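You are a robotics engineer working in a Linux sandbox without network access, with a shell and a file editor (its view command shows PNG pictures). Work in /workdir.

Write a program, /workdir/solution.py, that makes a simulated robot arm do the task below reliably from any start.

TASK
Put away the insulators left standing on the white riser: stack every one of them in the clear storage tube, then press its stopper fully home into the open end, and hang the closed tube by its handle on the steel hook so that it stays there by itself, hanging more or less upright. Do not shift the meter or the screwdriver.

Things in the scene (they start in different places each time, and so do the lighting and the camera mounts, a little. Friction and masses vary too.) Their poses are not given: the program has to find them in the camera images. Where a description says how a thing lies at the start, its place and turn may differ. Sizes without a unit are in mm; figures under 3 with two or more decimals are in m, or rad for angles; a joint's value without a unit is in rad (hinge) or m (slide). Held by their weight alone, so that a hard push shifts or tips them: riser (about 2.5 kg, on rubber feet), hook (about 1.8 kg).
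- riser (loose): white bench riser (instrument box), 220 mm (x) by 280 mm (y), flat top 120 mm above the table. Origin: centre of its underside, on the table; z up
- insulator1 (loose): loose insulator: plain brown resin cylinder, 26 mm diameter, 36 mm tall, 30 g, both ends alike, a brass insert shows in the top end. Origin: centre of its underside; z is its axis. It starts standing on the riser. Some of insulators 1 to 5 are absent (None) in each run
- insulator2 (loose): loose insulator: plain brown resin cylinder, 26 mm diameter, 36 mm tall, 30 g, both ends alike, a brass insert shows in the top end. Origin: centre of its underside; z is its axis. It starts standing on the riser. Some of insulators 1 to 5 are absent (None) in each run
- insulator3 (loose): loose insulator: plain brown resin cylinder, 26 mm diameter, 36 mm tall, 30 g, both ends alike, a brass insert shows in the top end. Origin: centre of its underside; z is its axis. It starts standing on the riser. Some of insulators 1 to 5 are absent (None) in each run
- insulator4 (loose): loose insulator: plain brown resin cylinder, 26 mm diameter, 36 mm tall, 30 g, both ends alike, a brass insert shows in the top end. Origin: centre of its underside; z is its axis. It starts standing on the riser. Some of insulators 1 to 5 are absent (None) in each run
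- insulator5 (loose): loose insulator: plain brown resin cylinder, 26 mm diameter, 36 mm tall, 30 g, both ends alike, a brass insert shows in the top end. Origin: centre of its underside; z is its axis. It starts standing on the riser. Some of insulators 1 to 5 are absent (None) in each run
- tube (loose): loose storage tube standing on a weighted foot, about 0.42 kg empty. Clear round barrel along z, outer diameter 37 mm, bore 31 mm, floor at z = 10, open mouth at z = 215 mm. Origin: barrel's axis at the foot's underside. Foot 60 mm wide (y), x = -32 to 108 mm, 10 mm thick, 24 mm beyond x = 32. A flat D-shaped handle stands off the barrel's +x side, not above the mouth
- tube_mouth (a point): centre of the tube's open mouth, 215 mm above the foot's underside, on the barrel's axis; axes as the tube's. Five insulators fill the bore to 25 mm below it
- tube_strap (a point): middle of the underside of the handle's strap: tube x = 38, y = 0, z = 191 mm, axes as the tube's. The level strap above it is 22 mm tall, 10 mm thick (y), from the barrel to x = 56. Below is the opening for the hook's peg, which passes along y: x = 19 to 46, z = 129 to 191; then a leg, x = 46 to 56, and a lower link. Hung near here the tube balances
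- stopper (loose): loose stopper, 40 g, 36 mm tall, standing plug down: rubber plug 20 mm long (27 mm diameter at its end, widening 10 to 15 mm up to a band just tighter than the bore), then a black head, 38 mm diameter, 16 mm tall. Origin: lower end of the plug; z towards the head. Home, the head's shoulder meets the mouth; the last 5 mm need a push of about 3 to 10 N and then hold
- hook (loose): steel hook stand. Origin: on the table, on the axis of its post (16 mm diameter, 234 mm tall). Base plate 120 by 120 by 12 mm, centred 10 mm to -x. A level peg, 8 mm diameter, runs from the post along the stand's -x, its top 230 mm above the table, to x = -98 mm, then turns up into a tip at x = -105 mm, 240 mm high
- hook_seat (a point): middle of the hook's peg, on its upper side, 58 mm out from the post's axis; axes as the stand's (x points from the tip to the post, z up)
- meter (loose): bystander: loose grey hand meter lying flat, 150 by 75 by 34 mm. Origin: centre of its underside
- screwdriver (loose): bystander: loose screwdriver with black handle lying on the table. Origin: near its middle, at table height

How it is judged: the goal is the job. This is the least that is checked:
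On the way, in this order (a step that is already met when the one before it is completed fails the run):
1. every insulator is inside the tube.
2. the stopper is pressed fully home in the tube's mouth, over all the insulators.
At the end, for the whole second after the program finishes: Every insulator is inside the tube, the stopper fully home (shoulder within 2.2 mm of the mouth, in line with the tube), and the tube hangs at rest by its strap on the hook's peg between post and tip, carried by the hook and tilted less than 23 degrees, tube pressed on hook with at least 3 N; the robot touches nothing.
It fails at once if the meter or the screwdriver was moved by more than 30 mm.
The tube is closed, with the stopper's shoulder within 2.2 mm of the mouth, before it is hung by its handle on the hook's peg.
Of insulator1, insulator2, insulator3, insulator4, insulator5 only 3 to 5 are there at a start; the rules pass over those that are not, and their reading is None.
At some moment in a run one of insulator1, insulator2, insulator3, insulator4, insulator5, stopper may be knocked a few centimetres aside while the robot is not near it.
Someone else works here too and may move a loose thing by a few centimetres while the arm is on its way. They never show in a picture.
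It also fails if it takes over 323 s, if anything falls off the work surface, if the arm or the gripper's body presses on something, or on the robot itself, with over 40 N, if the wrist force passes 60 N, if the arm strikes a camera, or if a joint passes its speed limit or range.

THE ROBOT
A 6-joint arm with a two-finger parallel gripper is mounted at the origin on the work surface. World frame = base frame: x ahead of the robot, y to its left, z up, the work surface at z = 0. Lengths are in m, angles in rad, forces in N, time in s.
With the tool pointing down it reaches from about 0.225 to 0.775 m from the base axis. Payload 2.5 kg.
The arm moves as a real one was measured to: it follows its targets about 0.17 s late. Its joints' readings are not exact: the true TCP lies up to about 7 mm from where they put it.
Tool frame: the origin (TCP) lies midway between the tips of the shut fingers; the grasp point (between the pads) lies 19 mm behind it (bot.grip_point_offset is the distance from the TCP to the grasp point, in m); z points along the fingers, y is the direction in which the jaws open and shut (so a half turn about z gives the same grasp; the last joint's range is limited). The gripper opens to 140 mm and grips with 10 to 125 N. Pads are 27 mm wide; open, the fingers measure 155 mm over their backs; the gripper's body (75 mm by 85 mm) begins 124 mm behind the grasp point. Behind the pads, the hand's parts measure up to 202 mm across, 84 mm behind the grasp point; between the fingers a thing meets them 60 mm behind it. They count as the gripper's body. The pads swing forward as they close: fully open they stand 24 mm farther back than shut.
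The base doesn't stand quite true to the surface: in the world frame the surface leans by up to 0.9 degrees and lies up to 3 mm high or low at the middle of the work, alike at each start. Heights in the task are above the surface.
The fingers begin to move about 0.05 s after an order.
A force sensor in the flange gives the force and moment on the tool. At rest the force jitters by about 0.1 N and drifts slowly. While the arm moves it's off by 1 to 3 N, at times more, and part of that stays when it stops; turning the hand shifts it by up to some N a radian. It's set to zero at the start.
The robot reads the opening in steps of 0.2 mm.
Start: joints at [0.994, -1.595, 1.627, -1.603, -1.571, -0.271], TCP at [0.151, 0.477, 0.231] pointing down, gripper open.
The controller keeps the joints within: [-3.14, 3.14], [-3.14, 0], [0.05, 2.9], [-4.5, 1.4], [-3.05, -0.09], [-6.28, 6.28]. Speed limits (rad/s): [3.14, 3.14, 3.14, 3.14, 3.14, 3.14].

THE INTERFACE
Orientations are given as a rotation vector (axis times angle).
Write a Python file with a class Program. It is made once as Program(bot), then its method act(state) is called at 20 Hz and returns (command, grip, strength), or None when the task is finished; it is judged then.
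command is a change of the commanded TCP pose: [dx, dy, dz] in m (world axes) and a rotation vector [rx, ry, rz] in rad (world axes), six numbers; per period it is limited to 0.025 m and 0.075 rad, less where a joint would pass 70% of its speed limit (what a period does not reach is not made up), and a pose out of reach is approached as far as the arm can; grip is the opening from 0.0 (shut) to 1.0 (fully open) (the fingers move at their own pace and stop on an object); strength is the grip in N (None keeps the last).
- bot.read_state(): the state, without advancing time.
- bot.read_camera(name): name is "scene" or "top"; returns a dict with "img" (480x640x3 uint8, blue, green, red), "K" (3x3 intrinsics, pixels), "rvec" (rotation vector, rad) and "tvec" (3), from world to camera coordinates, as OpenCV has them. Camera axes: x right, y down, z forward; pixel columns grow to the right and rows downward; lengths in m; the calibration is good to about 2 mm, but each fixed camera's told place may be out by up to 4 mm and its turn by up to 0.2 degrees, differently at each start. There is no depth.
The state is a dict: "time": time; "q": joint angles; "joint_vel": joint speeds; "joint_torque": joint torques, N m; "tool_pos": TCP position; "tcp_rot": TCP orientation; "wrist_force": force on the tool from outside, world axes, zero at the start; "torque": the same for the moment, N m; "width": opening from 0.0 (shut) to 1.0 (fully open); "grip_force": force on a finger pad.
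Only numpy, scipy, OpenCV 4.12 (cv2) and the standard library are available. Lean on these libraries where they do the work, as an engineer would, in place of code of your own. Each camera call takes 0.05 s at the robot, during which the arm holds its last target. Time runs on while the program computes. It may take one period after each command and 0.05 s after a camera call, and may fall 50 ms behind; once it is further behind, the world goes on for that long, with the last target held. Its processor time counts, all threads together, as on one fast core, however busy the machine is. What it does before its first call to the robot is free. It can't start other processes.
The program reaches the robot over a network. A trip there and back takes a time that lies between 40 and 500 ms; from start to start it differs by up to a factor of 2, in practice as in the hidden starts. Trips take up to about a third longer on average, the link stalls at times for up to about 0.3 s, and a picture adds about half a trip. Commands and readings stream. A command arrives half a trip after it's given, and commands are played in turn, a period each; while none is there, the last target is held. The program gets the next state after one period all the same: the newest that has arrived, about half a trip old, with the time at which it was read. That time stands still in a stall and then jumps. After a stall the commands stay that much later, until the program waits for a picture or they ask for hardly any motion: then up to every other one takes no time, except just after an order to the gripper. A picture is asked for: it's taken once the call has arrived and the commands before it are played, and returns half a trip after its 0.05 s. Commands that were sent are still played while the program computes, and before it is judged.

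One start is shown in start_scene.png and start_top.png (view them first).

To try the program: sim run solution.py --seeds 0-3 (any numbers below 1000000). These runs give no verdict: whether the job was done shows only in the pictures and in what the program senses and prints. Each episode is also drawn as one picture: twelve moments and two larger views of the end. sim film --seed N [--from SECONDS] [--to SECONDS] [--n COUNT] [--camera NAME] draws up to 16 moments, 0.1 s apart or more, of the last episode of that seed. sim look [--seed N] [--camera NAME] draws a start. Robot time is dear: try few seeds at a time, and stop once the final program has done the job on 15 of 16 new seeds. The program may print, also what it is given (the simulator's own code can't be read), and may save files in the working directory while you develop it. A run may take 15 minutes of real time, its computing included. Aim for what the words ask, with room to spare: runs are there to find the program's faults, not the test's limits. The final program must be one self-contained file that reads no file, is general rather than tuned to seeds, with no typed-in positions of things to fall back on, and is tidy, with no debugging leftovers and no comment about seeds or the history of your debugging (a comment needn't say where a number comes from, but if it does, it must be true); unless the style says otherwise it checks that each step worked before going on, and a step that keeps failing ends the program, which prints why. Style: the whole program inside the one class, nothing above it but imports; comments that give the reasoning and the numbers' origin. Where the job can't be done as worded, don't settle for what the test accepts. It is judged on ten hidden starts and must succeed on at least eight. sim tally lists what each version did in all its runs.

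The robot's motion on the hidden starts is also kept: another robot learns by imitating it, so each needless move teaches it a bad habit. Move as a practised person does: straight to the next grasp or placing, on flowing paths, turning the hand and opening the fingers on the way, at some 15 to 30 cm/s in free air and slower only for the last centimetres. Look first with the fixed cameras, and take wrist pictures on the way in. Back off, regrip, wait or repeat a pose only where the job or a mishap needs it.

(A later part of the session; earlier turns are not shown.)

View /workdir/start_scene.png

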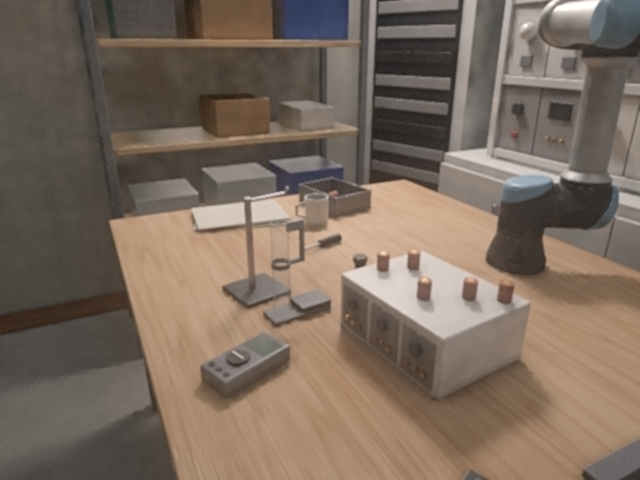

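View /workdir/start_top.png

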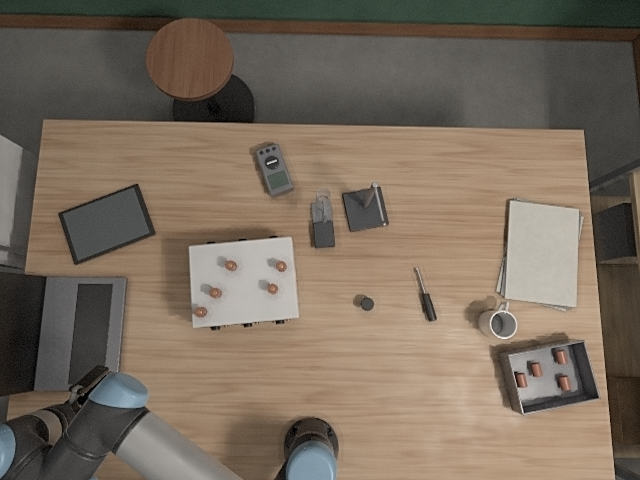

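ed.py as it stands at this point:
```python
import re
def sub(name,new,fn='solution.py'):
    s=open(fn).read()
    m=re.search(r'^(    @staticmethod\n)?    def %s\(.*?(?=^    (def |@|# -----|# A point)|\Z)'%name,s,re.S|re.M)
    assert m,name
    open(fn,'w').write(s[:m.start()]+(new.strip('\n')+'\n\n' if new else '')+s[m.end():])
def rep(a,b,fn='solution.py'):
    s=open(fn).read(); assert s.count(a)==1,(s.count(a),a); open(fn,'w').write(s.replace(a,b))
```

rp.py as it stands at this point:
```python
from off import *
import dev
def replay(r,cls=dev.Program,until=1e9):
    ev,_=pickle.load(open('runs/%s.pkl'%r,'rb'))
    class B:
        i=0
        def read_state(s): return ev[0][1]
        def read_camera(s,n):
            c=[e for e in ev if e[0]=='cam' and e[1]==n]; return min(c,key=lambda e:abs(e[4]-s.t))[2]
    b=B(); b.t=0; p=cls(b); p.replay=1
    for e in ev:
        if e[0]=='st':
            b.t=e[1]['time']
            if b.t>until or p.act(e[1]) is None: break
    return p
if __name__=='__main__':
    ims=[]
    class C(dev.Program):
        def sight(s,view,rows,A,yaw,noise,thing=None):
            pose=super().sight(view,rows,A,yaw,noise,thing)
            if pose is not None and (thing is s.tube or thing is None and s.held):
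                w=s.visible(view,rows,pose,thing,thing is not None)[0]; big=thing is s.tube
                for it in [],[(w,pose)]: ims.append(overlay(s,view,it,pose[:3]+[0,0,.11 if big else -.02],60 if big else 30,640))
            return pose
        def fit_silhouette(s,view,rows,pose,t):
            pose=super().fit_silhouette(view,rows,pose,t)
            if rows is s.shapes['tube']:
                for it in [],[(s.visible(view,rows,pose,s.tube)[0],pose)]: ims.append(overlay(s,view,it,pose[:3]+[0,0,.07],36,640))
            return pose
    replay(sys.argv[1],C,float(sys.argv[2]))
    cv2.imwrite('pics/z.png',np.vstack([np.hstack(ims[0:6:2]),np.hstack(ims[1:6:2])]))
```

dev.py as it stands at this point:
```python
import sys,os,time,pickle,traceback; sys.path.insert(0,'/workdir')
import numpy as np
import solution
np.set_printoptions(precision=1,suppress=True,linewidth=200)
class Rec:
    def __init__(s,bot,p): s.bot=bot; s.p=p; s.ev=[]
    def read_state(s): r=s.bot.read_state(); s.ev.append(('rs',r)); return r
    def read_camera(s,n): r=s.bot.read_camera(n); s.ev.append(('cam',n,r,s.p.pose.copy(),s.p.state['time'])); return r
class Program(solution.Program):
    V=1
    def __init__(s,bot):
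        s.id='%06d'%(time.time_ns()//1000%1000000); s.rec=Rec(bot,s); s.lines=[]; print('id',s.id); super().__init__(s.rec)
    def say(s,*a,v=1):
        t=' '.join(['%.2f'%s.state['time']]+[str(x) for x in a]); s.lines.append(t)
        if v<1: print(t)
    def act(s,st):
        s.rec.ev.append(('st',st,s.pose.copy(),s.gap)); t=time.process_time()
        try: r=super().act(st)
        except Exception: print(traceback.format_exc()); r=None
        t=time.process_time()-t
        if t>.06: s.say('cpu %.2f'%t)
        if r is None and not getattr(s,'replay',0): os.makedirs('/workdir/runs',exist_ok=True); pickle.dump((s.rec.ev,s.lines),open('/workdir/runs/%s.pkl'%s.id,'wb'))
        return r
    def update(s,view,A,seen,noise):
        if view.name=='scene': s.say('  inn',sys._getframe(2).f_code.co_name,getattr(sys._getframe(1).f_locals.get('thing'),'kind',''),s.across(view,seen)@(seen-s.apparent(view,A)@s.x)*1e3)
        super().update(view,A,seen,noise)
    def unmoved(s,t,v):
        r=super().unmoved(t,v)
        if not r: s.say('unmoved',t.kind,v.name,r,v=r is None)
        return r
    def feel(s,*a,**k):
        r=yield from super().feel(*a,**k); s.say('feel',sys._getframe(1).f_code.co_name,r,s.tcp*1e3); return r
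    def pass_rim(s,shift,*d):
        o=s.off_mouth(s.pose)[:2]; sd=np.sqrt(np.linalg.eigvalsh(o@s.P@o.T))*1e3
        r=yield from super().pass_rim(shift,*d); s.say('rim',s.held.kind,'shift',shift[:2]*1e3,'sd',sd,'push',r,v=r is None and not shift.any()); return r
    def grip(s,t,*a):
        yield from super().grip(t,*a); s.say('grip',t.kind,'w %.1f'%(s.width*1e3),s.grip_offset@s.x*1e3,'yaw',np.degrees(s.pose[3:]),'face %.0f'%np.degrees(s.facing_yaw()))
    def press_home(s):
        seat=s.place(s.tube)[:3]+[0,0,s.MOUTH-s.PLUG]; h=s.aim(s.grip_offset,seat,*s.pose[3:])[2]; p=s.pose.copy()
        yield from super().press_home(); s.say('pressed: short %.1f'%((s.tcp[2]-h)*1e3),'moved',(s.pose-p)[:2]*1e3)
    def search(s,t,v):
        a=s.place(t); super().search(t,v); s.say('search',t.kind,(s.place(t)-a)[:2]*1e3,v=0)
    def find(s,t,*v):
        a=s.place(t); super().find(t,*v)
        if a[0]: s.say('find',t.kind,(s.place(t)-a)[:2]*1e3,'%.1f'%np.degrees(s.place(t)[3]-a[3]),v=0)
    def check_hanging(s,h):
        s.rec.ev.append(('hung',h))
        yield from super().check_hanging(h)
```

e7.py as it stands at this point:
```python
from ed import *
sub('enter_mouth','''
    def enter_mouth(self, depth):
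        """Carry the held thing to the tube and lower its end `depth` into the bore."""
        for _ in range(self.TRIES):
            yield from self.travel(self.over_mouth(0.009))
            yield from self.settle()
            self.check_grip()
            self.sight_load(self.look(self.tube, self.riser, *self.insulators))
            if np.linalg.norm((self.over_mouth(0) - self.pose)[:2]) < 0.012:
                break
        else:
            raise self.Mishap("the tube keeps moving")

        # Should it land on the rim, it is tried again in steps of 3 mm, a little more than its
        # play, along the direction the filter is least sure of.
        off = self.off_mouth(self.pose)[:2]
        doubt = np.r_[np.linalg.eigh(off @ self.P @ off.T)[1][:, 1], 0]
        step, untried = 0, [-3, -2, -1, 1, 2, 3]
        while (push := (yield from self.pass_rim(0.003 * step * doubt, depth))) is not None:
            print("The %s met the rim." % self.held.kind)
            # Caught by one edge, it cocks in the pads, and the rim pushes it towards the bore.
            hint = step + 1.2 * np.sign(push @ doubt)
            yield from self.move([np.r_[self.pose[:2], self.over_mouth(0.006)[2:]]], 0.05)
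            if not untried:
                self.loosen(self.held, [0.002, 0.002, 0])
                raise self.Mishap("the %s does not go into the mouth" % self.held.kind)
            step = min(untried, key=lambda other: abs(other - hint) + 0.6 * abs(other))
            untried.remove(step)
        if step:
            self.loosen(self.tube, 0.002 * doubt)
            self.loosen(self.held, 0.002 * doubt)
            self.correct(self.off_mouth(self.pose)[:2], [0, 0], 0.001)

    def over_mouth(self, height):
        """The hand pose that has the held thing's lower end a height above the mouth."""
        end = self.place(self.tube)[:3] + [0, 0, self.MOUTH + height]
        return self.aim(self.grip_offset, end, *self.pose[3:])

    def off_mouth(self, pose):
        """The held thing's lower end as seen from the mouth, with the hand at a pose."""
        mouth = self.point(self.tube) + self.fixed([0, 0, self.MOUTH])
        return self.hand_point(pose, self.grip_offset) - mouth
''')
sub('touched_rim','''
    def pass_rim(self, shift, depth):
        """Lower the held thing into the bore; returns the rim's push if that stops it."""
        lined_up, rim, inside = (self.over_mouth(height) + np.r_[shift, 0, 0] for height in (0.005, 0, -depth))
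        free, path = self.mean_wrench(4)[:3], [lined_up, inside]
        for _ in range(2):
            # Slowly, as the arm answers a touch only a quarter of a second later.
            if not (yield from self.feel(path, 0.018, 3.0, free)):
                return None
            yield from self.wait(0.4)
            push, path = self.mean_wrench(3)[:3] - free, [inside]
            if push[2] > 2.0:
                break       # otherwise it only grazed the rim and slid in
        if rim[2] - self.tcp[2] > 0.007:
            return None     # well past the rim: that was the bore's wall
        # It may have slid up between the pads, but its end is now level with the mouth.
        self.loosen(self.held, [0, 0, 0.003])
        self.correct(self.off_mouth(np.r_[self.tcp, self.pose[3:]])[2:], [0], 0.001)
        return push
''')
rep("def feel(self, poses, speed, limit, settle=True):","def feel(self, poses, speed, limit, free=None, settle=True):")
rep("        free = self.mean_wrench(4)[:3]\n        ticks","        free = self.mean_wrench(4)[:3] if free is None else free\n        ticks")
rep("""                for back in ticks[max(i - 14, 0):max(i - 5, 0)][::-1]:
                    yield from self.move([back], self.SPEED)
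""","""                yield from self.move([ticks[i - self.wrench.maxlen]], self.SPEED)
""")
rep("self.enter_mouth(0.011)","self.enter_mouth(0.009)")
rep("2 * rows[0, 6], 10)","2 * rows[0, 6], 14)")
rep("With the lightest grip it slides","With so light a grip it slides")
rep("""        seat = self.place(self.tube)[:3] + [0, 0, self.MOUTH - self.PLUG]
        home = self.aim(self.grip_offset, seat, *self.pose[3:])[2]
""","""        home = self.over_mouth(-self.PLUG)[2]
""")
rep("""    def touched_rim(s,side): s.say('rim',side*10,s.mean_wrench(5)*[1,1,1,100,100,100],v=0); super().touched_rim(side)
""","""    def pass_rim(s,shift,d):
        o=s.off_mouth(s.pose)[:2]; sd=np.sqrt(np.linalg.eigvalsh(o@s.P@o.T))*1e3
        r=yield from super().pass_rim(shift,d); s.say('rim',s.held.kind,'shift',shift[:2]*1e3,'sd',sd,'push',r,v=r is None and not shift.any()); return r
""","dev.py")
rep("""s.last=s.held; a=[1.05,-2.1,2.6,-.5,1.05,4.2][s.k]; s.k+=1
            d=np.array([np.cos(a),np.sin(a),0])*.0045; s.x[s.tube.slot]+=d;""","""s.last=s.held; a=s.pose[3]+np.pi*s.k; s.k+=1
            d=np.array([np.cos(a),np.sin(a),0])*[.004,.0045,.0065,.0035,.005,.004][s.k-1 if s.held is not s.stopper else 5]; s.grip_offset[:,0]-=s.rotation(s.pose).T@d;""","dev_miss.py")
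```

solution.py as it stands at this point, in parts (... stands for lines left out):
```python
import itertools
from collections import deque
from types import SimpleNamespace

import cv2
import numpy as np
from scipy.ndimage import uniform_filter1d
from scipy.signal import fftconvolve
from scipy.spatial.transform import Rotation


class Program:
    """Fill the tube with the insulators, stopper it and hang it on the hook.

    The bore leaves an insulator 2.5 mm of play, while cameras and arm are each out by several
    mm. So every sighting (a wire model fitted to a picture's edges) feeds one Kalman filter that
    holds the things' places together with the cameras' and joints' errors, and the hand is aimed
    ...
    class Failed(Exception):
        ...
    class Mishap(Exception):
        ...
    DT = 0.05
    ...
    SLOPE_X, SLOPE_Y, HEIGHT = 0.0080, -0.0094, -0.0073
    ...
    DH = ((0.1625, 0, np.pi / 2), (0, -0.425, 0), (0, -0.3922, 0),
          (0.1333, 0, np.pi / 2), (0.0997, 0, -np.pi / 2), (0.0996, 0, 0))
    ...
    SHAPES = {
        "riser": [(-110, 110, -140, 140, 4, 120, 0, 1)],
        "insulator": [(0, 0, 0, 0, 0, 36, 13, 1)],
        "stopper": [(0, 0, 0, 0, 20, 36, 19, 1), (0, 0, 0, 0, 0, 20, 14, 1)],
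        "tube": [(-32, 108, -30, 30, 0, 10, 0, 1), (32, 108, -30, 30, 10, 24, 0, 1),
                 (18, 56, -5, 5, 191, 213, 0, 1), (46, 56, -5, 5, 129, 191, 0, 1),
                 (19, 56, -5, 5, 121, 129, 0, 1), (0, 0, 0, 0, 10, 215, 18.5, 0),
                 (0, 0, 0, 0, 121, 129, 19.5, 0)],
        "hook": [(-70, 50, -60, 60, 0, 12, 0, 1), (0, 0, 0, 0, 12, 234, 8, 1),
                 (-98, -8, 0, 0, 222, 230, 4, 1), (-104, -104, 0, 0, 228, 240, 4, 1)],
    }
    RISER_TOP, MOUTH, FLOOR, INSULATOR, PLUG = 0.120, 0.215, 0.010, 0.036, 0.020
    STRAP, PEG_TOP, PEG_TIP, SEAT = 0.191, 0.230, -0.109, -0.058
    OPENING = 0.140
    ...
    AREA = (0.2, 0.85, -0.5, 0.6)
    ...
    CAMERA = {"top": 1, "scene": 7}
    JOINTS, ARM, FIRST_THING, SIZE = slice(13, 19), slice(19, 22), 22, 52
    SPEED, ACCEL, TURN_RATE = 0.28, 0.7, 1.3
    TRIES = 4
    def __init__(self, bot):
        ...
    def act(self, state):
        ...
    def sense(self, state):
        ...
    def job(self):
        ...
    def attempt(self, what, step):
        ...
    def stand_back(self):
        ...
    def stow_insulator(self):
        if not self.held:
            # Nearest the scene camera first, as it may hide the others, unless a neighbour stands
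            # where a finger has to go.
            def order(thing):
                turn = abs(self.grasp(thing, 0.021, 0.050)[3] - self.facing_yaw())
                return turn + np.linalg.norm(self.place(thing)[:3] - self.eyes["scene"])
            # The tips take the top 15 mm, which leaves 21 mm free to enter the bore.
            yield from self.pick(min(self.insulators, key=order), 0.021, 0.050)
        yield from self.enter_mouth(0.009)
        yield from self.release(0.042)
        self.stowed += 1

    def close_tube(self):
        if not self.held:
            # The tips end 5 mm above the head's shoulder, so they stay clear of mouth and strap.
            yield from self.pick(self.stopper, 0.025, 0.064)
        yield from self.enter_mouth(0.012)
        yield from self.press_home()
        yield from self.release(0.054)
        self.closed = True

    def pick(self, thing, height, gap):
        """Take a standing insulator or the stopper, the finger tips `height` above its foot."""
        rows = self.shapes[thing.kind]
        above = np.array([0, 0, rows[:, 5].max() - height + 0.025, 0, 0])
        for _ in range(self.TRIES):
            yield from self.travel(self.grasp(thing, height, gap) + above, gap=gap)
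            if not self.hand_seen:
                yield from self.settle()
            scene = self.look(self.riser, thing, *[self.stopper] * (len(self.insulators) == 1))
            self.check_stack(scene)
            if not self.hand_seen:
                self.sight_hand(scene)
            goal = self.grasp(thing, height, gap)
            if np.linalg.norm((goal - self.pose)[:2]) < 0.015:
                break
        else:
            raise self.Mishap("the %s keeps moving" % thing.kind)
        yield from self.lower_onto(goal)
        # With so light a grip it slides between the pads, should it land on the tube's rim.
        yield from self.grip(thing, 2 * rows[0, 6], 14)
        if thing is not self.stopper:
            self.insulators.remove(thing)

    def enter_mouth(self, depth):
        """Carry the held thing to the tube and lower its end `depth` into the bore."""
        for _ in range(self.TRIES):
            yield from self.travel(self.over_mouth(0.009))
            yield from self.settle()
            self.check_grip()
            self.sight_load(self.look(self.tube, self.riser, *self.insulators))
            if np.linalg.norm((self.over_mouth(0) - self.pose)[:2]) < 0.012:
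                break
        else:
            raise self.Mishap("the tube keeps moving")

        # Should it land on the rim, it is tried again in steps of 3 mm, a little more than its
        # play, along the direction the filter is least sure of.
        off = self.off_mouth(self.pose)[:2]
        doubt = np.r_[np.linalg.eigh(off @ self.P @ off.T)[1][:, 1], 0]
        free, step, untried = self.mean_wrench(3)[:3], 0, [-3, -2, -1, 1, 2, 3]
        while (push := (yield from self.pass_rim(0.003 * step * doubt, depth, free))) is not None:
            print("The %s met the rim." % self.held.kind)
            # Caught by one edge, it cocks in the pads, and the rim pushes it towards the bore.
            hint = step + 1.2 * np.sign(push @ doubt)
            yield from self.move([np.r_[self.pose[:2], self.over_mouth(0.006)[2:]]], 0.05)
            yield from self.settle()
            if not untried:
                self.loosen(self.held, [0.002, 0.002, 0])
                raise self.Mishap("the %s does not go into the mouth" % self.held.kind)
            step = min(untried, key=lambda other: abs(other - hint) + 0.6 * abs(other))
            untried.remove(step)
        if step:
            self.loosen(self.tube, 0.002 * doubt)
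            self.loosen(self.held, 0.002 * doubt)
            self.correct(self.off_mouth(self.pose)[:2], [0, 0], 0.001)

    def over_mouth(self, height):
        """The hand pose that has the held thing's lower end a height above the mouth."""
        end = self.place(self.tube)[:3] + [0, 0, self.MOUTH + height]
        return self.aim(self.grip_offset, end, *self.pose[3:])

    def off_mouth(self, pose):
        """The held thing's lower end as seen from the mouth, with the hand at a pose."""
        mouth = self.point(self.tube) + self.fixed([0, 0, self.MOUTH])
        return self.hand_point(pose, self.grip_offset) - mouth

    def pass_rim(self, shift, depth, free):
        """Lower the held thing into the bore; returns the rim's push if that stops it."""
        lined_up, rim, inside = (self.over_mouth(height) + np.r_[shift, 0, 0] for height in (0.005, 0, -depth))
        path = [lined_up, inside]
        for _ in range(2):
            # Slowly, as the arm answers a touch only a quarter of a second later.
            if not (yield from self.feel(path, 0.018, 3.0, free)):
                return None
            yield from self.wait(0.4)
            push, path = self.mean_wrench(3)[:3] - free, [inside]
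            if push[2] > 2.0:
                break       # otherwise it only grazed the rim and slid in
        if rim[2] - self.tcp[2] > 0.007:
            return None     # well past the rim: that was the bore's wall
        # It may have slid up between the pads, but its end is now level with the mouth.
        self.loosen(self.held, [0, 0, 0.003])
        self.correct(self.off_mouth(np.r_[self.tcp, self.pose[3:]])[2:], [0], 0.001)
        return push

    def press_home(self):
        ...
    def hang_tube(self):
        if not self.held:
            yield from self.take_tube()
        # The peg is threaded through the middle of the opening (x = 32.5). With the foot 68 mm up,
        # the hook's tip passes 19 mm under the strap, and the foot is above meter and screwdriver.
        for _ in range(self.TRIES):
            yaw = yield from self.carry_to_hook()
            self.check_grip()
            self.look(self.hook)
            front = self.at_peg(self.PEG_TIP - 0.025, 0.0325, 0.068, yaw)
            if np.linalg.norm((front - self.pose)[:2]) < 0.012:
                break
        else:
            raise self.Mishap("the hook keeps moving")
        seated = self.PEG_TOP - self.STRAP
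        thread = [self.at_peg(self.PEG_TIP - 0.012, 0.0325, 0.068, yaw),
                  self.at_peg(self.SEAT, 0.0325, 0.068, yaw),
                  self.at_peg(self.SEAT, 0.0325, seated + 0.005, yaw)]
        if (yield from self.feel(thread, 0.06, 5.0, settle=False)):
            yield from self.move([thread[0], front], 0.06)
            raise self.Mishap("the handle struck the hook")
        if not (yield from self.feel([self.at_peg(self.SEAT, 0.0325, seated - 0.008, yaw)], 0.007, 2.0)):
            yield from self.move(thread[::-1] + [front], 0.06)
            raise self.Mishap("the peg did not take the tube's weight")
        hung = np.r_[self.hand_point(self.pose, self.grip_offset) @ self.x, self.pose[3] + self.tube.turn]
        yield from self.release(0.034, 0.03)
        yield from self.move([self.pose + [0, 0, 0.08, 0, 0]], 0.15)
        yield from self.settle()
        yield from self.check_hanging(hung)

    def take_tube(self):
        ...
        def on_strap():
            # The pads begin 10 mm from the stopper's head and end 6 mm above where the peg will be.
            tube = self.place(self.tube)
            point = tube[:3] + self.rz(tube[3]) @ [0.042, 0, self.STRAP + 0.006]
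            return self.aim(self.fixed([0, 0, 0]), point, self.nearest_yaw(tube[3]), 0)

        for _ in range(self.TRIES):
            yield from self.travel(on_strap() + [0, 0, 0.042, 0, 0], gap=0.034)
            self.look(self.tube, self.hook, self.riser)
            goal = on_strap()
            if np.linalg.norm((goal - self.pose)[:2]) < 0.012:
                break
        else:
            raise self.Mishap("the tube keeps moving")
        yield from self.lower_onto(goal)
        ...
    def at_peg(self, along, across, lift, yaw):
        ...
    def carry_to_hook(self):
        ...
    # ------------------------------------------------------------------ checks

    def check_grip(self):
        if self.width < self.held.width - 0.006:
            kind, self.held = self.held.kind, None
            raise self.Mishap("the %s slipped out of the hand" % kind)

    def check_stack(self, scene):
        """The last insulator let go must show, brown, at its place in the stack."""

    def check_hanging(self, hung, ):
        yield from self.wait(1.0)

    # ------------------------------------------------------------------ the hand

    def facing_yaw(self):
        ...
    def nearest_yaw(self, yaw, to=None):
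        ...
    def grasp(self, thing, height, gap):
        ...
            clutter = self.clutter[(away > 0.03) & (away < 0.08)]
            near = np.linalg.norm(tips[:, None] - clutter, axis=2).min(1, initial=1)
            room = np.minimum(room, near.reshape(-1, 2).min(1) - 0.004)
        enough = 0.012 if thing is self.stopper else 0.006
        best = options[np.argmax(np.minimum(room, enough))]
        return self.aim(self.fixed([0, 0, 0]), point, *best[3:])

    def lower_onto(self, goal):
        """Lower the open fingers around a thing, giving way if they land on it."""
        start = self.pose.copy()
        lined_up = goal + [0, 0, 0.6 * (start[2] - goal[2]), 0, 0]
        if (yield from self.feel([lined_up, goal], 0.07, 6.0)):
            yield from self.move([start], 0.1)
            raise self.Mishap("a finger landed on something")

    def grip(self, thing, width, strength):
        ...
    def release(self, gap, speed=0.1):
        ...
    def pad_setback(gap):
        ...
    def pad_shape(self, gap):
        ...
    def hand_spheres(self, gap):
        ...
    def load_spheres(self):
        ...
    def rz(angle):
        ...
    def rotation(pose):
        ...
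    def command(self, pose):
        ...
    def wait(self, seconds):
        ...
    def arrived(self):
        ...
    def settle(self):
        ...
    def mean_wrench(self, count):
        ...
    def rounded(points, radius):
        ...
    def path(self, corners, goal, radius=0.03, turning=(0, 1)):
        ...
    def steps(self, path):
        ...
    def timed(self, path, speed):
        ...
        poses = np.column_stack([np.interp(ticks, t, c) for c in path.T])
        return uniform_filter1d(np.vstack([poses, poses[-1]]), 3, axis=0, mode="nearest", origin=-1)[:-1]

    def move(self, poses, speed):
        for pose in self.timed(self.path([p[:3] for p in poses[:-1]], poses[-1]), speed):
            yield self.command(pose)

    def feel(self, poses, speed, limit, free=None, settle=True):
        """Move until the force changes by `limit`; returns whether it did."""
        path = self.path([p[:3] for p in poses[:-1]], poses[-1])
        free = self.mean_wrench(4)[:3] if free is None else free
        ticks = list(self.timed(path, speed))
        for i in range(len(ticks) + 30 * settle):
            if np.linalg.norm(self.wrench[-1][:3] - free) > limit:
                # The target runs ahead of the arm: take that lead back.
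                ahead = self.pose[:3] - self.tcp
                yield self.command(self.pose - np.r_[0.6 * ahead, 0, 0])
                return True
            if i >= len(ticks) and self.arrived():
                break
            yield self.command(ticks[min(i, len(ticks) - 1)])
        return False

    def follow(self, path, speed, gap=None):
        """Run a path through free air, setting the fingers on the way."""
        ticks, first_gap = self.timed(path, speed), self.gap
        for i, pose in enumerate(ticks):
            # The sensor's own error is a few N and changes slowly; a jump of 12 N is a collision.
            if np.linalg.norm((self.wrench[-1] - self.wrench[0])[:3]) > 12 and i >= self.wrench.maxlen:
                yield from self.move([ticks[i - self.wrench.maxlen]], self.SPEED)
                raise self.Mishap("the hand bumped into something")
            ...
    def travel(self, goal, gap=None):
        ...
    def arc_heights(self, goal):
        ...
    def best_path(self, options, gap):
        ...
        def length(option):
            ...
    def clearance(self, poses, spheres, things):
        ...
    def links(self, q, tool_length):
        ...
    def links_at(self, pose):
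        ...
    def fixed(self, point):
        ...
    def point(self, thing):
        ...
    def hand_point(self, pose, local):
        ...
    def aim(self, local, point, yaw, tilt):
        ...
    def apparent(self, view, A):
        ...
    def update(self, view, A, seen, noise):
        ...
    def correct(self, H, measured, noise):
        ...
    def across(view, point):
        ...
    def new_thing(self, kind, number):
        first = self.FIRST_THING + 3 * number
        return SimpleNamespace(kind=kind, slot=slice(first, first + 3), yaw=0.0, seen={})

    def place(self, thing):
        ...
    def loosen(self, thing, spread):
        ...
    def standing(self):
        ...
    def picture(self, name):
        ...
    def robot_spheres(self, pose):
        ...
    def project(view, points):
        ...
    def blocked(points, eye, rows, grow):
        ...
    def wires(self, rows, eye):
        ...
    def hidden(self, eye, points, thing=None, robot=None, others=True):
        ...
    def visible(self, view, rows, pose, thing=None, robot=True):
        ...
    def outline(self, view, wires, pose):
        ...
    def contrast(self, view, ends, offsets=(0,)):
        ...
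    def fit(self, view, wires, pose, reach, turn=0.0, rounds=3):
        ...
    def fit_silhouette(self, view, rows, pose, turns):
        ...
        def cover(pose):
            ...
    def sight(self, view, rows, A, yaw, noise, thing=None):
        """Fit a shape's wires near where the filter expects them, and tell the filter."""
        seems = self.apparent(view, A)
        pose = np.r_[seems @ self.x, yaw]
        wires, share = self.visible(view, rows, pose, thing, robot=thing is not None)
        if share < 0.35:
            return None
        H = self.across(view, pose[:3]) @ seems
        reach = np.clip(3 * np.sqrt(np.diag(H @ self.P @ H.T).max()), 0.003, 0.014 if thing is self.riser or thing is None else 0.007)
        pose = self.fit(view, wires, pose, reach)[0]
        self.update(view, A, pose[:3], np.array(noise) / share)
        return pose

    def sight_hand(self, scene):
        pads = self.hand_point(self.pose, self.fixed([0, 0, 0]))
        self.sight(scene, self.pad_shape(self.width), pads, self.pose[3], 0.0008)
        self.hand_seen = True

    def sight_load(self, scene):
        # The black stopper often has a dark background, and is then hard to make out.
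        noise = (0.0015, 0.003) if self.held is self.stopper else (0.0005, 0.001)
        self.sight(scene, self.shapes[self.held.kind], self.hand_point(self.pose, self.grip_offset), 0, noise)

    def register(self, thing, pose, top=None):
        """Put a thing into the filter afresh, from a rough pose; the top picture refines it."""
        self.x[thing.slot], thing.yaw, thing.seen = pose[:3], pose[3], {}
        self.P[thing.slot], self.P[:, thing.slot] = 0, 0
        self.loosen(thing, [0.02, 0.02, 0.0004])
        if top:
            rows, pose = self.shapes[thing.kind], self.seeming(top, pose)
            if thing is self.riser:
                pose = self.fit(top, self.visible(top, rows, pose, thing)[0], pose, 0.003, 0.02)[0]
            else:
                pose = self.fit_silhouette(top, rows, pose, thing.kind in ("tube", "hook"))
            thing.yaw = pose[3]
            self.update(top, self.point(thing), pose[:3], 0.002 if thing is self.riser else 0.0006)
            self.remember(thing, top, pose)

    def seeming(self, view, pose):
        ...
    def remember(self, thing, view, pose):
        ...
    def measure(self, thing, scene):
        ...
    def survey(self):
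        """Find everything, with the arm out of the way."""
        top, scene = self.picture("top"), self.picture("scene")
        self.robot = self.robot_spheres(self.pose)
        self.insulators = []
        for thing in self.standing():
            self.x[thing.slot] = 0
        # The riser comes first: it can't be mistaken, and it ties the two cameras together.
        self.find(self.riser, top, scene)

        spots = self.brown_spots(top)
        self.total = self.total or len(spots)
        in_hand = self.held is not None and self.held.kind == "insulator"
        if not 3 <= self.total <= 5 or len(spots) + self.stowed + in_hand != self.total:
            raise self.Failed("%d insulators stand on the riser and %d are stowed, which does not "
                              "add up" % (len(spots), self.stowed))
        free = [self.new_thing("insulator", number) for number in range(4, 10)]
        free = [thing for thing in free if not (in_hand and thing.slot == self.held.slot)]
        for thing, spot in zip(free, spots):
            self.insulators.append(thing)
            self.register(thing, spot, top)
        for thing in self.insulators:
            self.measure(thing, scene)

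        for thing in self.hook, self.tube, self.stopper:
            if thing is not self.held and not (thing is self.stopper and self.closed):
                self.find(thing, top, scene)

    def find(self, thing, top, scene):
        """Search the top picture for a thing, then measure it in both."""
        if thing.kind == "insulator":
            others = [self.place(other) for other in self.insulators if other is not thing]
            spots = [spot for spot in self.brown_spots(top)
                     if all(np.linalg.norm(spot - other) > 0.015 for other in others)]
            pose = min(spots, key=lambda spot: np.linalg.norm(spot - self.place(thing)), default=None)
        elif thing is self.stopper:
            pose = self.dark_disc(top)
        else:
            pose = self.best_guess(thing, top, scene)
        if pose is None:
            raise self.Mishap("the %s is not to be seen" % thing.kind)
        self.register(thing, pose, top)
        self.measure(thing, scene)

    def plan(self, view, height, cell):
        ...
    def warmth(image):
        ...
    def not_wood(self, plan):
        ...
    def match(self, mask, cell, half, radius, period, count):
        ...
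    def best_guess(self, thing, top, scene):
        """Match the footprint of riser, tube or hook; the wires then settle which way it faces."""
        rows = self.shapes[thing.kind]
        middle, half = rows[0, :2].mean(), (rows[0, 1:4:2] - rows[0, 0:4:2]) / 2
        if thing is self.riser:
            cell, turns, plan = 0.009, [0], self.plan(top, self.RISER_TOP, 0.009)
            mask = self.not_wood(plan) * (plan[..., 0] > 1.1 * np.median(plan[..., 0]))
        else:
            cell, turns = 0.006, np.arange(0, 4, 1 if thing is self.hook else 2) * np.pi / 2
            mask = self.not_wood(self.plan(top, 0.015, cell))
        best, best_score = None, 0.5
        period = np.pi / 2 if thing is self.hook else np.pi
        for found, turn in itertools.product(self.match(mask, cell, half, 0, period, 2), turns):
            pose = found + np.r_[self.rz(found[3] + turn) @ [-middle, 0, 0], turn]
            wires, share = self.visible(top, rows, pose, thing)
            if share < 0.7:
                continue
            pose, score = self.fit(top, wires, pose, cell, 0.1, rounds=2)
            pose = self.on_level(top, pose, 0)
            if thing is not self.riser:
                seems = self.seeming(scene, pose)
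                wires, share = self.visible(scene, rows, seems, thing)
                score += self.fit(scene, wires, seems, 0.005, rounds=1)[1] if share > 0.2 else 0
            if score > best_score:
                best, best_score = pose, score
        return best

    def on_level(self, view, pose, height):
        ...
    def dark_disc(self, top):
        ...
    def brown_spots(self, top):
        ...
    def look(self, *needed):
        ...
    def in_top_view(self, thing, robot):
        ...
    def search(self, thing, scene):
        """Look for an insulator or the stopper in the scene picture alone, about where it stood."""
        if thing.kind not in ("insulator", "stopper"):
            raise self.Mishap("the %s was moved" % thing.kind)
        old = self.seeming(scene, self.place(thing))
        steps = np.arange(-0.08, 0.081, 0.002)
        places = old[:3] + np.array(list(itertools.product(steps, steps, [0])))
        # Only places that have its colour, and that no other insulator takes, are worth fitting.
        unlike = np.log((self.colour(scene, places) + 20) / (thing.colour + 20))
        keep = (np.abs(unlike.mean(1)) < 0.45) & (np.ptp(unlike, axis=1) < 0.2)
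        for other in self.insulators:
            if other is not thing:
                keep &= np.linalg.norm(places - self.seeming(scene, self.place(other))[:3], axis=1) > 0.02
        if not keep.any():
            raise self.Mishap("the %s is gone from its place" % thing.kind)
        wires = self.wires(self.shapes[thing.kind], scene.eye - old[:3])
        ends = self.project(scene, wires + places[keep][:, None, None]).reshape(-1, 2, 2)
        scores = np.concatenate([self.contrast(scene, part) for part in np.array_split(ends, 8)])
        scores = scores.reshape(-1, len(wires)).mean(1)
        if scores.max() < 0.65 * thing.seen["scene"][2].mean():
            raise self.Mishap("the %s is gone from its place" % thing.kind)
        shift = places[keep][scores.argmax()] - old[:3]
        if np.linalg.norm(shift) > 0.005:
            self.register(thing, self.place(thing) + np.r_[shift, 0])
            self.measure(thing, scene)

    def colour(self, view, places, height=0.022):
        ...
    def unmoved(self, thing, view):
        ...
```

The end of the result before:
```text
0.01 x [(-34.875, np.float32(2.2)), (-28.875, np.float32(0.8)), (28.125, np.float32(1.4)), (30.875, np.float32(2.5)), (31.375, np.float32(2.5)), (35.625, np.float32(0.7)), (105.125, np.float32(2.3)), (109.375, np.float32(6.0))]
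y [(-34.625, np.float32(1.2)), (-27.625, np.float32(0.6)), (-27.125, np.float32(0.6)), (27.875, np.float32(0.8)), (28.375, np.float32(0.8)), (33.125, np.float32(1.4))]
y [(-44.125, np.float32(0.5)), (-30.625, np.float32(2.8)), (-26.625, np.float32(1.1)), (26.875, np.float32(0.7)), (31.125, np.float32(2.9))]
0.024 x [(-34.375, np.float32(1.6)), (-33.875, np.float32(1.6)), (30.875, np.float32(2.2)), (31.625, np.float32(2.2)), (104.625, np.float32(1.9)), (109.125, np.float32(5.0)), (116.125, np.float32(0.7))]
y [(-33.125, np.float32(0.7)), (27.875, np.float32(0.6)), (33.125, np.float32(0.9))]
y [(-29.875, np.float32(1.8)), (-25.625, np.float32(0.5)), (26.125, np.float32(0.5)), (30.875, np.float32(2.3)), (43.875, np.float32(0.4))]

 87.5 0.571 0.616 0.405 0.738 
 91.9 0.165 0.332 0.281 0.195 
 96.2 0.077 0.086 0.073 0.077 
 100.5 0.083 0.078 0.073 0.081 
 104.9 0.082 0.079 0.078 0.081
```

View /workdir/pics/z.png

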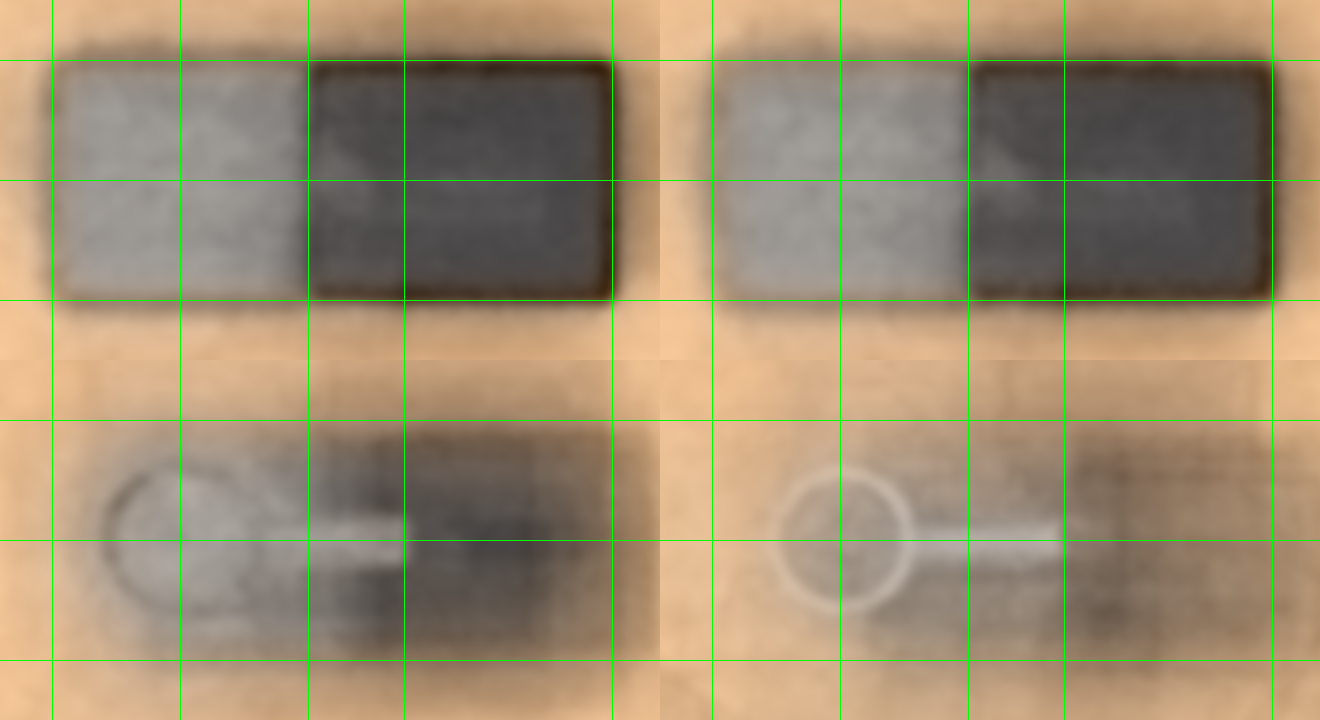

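```bash
cd /workdir; cat > e9.py <<'E'
from ed import *
s=open('solution.py').read()
a=s.index("        # Should it land on the rim, it is tried again"); b=s.index("    def over_mouth")
s=s[:a]+'''        # Should it land on the rim, it is tried again where the bore now most likely is. The odds
        # are kept on a half-millimetre grid of shifts; they start from the filter's doubt.
        off = self.off_mouth(self.pose)[:2]
        shifts = np.stack(np.meshgrid(*[np.arange(-24, 25) * 0.0005] * 2), -1)
        doubt = np.linalg.inv(off @ self.P @ off.T + np.eye(2) * 0.001 ** 2)
        odds = (1 + ((shifts @ doubt) * shifts).sum(-1) / 4) ** -2.5
        along_pads = self.rz(self.pose[3])[:2, 0]
        free, shift = self.mean_wrench(3)[:3], np.zeros(2)
        for _ in range(2 * self.TRIES):
            push = yield from self.pass_rim(shift, free)
            if push is None:
                break
            print("The %s met the rim." % self.held.kind)
            yield from self.move([np.r_[self.pose[:2], self.over_mouth(0.006)[2:]]], 0.05)
            yield from self.settle()
            # The bore is not within the play of where it was tried. And a thing caught by one edge
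            # tends to cock between the pads, so that the rim pushes it towards the bore.
            odds *= expit((np.linalg.norm(shifts - shift, axis=-1) - 0.003) / 0.0003)
            towards = np.tanh((shifts - shift) @ along_pads / 0.002)
            odds *= expit(10 * towards * (push[:2] @ along_pads) / max(push[2], 5))
            shift = shifts.reshape(-1, 2)[gaussian_filter(odds, 3, mode="constant").argmax()]
        else:
            self.loosen(self.held, [0.002, 0.002, 0])
            raise self.Mishap("the %s does not go into the mouth" % self.held.kind)
        if shift.any():
            self.loosen(self.tube, [0.0015, 0.0015, 0])
            self.loosen(self.held, np.r_[0.002 * along_pads, 0])
            self.correct(self.off_mouth(self.pose)[:2], [0, 0], 0.001)

'''+s[b:]
open('solution.py','w').write(s)
rep("from scipy.ndimage import uniform_filter1d","from scipy.ndimage import gaussian_filter, uniform_filter1d")
rep("import Rotation\n","import Rotation\nfrom scipy.special import expit\n")
rep("def enter_mouth(self, depth):","def enter_mouth(self):")
rep("lower its end `depth` into the bore","lower its end 9 mm into the bore")
rep("self.enter_mouth(0.009)","self.enter_mouth()")
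rep("self.enter_mouth(0.012)","self.enter_mouth()")
rep("def pass_rim(self, shift, depth, free):","def pass_rim(self, shift, free):")
rep("""        lined_up, rim, inside = (self.over_mouth(height) + np.r_[shift, 0, 0] for height in (0.005, 0, -depth))
""","""        lined_up, rim, inside = (self.over_mouth(height) + np.r_[shift, 0, 0, 0]
                                 for height in (0.005, 0, -0.009))
""")
rep("""        # With so light a grip it slides between the pads, should it land on the tube's rim.
""","")
rep("2 * rows[0, 6], 14)","2 * rows[0, 6], 30)")
sub('feel','''
    def feel(self, poses, speed, limit, free=None, settle=True):
        """Move until the force differs from `free` by `limit`; returns whether it did."""
        ticks = deque(self.timed(self.path([p[:3] for p in poses[:-1]], poses[-1]), speed))
        free = self.mean_wrench(4)[:3] if free is None else free
        first_lead = np.linalg.norm(self.pose[:3] - self.tcp)
        for _ in range(len(ticks) + 60):
            lead = self.pose[:3] - self.tcp
            if np.linalg.norm(self.wrench[-1][:3] - free) > limit:
                # The target runs ahead of the arm: take most of that lead back.
                yield self.command(self.pose - np.r_[0.6 * lead, 0, 0])
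                return True
            if not ticks and (self.arrived() or not settle):
                return False
            # The lead is usually 0.3 s of travel. When the link stalls, don't push on blindly.
            blind = np.linalg.norm(lead) > max(0.42 * speed, first_lead, 0.003)
            yield self.command(ticks.popleft() if ticks and not blind else self.pose)
        raise self.Failed("the arm does not reach its target")
''')
sub('sight_load','''
    def sight_load(self, scene):
        """Measure the held thing. The pads are fitted with it, lest their edges pass for its own."""
        x, _, z = self.grip_offset @ self.x
        pads = self.pad_shape(self.held.width) + [-x, -x, 0, 0, z, z, 0, 0]
        rows = np.vstack([self.shapes[self.held.kind]] + [pads] * int(self.pose[4] == 0))
        # The black stopper often has a dark background, and is then hard to make out.
        noise = (0.0015, 0.003) if self.held is self.stopper else (0.0005, 0.001)
        self.sight(scene, rows, self.hand_point(self.pose, self.grip_offset), self.pose[3], noise)
''')
rep("3 * np.sqrt(np.diag(H @ self.P @ H.T).max()), 0.003,","3 * np.sqrt(np.diag(H @ self.P @ H.T).max()), 0.004,")
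sub('look','''
    def look(self, target, *others):
        """See whether things still stand where they did, and follow those that don't.

        The scene camera comes first, as the arm hides much from the top one; that is only asked
        when there is a doubt it can settle, because every picture makes the arm wait. Each thing's
        `in_place` is left True, False (moved, and not found yet) or None (hidden).
        """
        scene, top = self.picture("scene"), None
        self.robot = self.robot_spheres(self.pose)
        for thing in [self.riser] + [thing for thing in (target, *others) if thing is not self.riser]:
            verdict = self.unmoved(thing, scene)
            if not (verdict and "top" in thing.seen) and self.in_top_view(thing, self.robot):
                top = top or self.picture("top")
                if not self.unmoved(thing, top):
                    self.find(thing, top, scene)
                verdict = True
            elif verdict is False and thing.kind == "insulator":
                verdict = self.search(thing, scene)
            thing.in_place = verdict if verdict is not None else thing.in_place and None
        self.check_in_place(self.riser)
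        self.check_in_place(target)
        return scene
''')
rep('''        """Look for an insulator or the stopper in the scene picture alone, about where it stood."""
        if thing.kind not in ("insulator", "stopper"):
            raise self.Mishap("the %s was moved" % thing.kind)
''','''        """Look for an insulator in the scene picture alone; returns whether it was found."""
''')
s=open('solution.py').read(); s=s.replace('''raise self.Mishap("the %s is gone from its place" % thing.kind)''','return False'); open('solution.py','w').write(s)
rep("""            self.measure(thing, scene)

    def colour""","""            self.measure(thing, scene)
        return True

    def colour""")
rep("thing.seen = pose[:3], pose[3], {}\n","thing.seen, thing.in_place = pose[:3], pose[3], {}, True\n")
rep("self.look(self.riser, thing, *[self.stopper] * (len(self.insulators) == 1))","self.look(thing, self.tube, *self.next_in_line(thing))")
rep("self.look(self.tube, self.riser, *self.insulators)","self.look(self.tube, *self.insulators, *self.next_in_line())")
rep("self.look(self.tube, self.hook, self.riser)","self.look(self.tube, self.hook)")
rep("""    def enter_mouth(self):""","""    def next_in_line(self, target=None):
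        \"\"\"The stopper is worth a look once the last insulator is being dealt with.\"\"\"
        last = all(thing is target for thing in self.insulators)
        return [self.stopper] if last and self.stopper not in (target, self.held) else []

    def enter_mouth(self):""")
rep("""        rows = self.shapes[thing.kind]
        above =""","""        self.check_in_place(thing)
        rows = self.shapes[thing.kind]
        above =""")
rep("""        yield from self.lower_onto(goal)
        yield from self.grip(thing""","""        yield from self.lower_onto(goal, thing)
        yield from self.grip(thing""")
rep("self.lower_onto(goal)","self.lower_onto(goal, self.tube)")
rep("def lower_onto(self, goal):","def lower_onto(self, goal, thing):")
rep("[lined_up, goal], 0.07, 6.0","[lined_up, goal], 0.08 if thing.in_place else 0.025, 6.0")
rep("""giving way if they land on it.\"\"\"""","""warily if it has not just been seen there.\"\"\"""")
sub('check_stack','''
    def check_in_place(self, thing):
        if thing.in_place is False:
            raise self.Mishap("the %s was moved" % thing.kind)

    def check_stack(self, scene):
        """The insulator last let go must show at its height in the tube, unless that is hidden."""
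        if not self.stowed or not self.tube.in_place:
            return
        heights = self.FLOOR + self.INSULATOR * (self.stowed - np.array([0.2, 0.4, 0.6, 0.8]))
        tube = self.seeming(scene, self.place(self.tube))
        points = tube[:3] + np.outer(heights, [0, 0, 1])
        R, rows = self.rz(tube[3]), self.shapes["tube"]
        hidden = self.hidden(scene.eye, points, self.tube, self.robot) | self.blocked(
            (points - tube[:3]) @ R, (scene.eye - tube[:3]) @ R, rows[rows[:, 7] > 0], 0.004)
        if hidden.sum() > 1:
            return
        blue, green, red = self.colour(scene, points[~hidden], 0).T
        self.redness = ((red - green) / (red + green + blue)).max()
        self.redness2 = (((red - green) - (green - blue)) / (red + green + blue)).max()
''')
sub('check_hanging','''
    def check_hanging(self, hung):
        """The tube must show on the hook, and the job ends when it has stopped swinging."""
        scene = self.picture("scene")
        self.robot = self.robot_spheres(self.pose)
        hung = self.seeming(scene, hung)
        wires = self.visible(scene, self.shapes["tube"], hung, self.tube)[0]
        self.hang_score = self.fit(scene, wires, hung, 0.009)[1]
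        # Pictures come about a quarter of a swing apart, so two quiet pairs in a row mean rest.
        # A pair's difference over its gradient is the shift in pixels; noise alone gives 0.08.
        centre = self.project(scene, hung[:3] + self.rz(hung[3]) @ [0.03, 0, 0.04]).tolist()
        before, quiet, deadline = None, 0, self.state["time"] + 20
        while quiet < 3 and self.state["time"] < deadline:
            patch = cv2.GaussianBlur(cv2.getRectSubPix(scene.image.mean(-1), (50, 56), centre), (0, 0), 1.5)
            if before is not None:
                shift = np.sqrt((patch - before).var() / np.square(np.gradient(patch)).sum(0).mean())
                quiet = quiet + 1 if shift < 0.14 else 0
            yield self.command(self.pose)
            before, scene = patch, self.picture("scene")
''')
rep("yaw=0.0, seen={})","yaw=0.0, seen={},\n                               in_place=True)")
rep("""    def search(s,t,v):
        a=s.place(t); super().search(t,v); s.say('search',t.kind,(s.place(t)-a)[:2]*1e3,v=0)""","""    def check_stack(s,v):
        s.redness=None; super().check_stack(v)
        if s.redness is not None: s.say('stack',s.stowed,'%.3f %.3f'%(s.redness,s.redness2))
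    def search(s,t,v):
        a=s.place(t); r=super().search(t,v); s.say('search',t.kind,r,(s.place(t)-a)[:2]*1e3,v=0); return r""","dev.py")
rep("        yield from super().check_hanging(h)","        t=s.state['time']; yield from super().check_hanging(h); s.say('hang score %.2f waited %.1f'%(s.hang_score,s.state['time']-t),v=0)","dev.py")
rep("        r=super().unmoved(t,v)\n","""        r=super().unmoved(t,v)
        if r is not None:
            p,e,b=t.seen[v.name]; sh=~s.hidden(v.eye,p,t,s.robot); q=np.minimum(s.contrast(v,e[sh])[:,0],b[sh]).sum()/b[sh].sum()
            if q<.85: s.say('  ratio',t.kind,v.name,'%.2f'%q)
""","dev.py")
s=open('dev_miss.py').read(); open('dev_miss.py','w').write(s[:s.index('    def check_hanging')])
E
python3 e9.py; python3 rp.py 828772 7.0; python3 -c "
import rp
for r,t in ('828772',7),('527933',7.5),('255201',7.2): print(rp.replay(r,until=t).lines[-3:])"
```

View /workdir/pics/z.png

```text
id 499532
id 732889
['2.69   inn sight_hand  [3.4 2.8]', '3.80 feel lower_onto False [483.4 252.3 144.8]', '5.25 grip insulator w 25.0 [ 0.  0. 21.] yaw [70.9  0. ] face 71']
id 904153
['2.91   inn sight_hand  [-1.   3.3]', '4.03 feel lower_onto False [586.7 325.2 145.4]', '5.47 grip insulator w 24.8 [ 0.  0. 21.] yaw [62.4  0. ] face 62']
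id 977022
['3.58   inn sight_hand  [0.8 3.9]', '4.48 feel lower_onto False [634.8 265.  145.1]', '5.93 grip insulator w 25.1 [ 0.  0. 21.] yaw [60.1  0. ] face 60']
```

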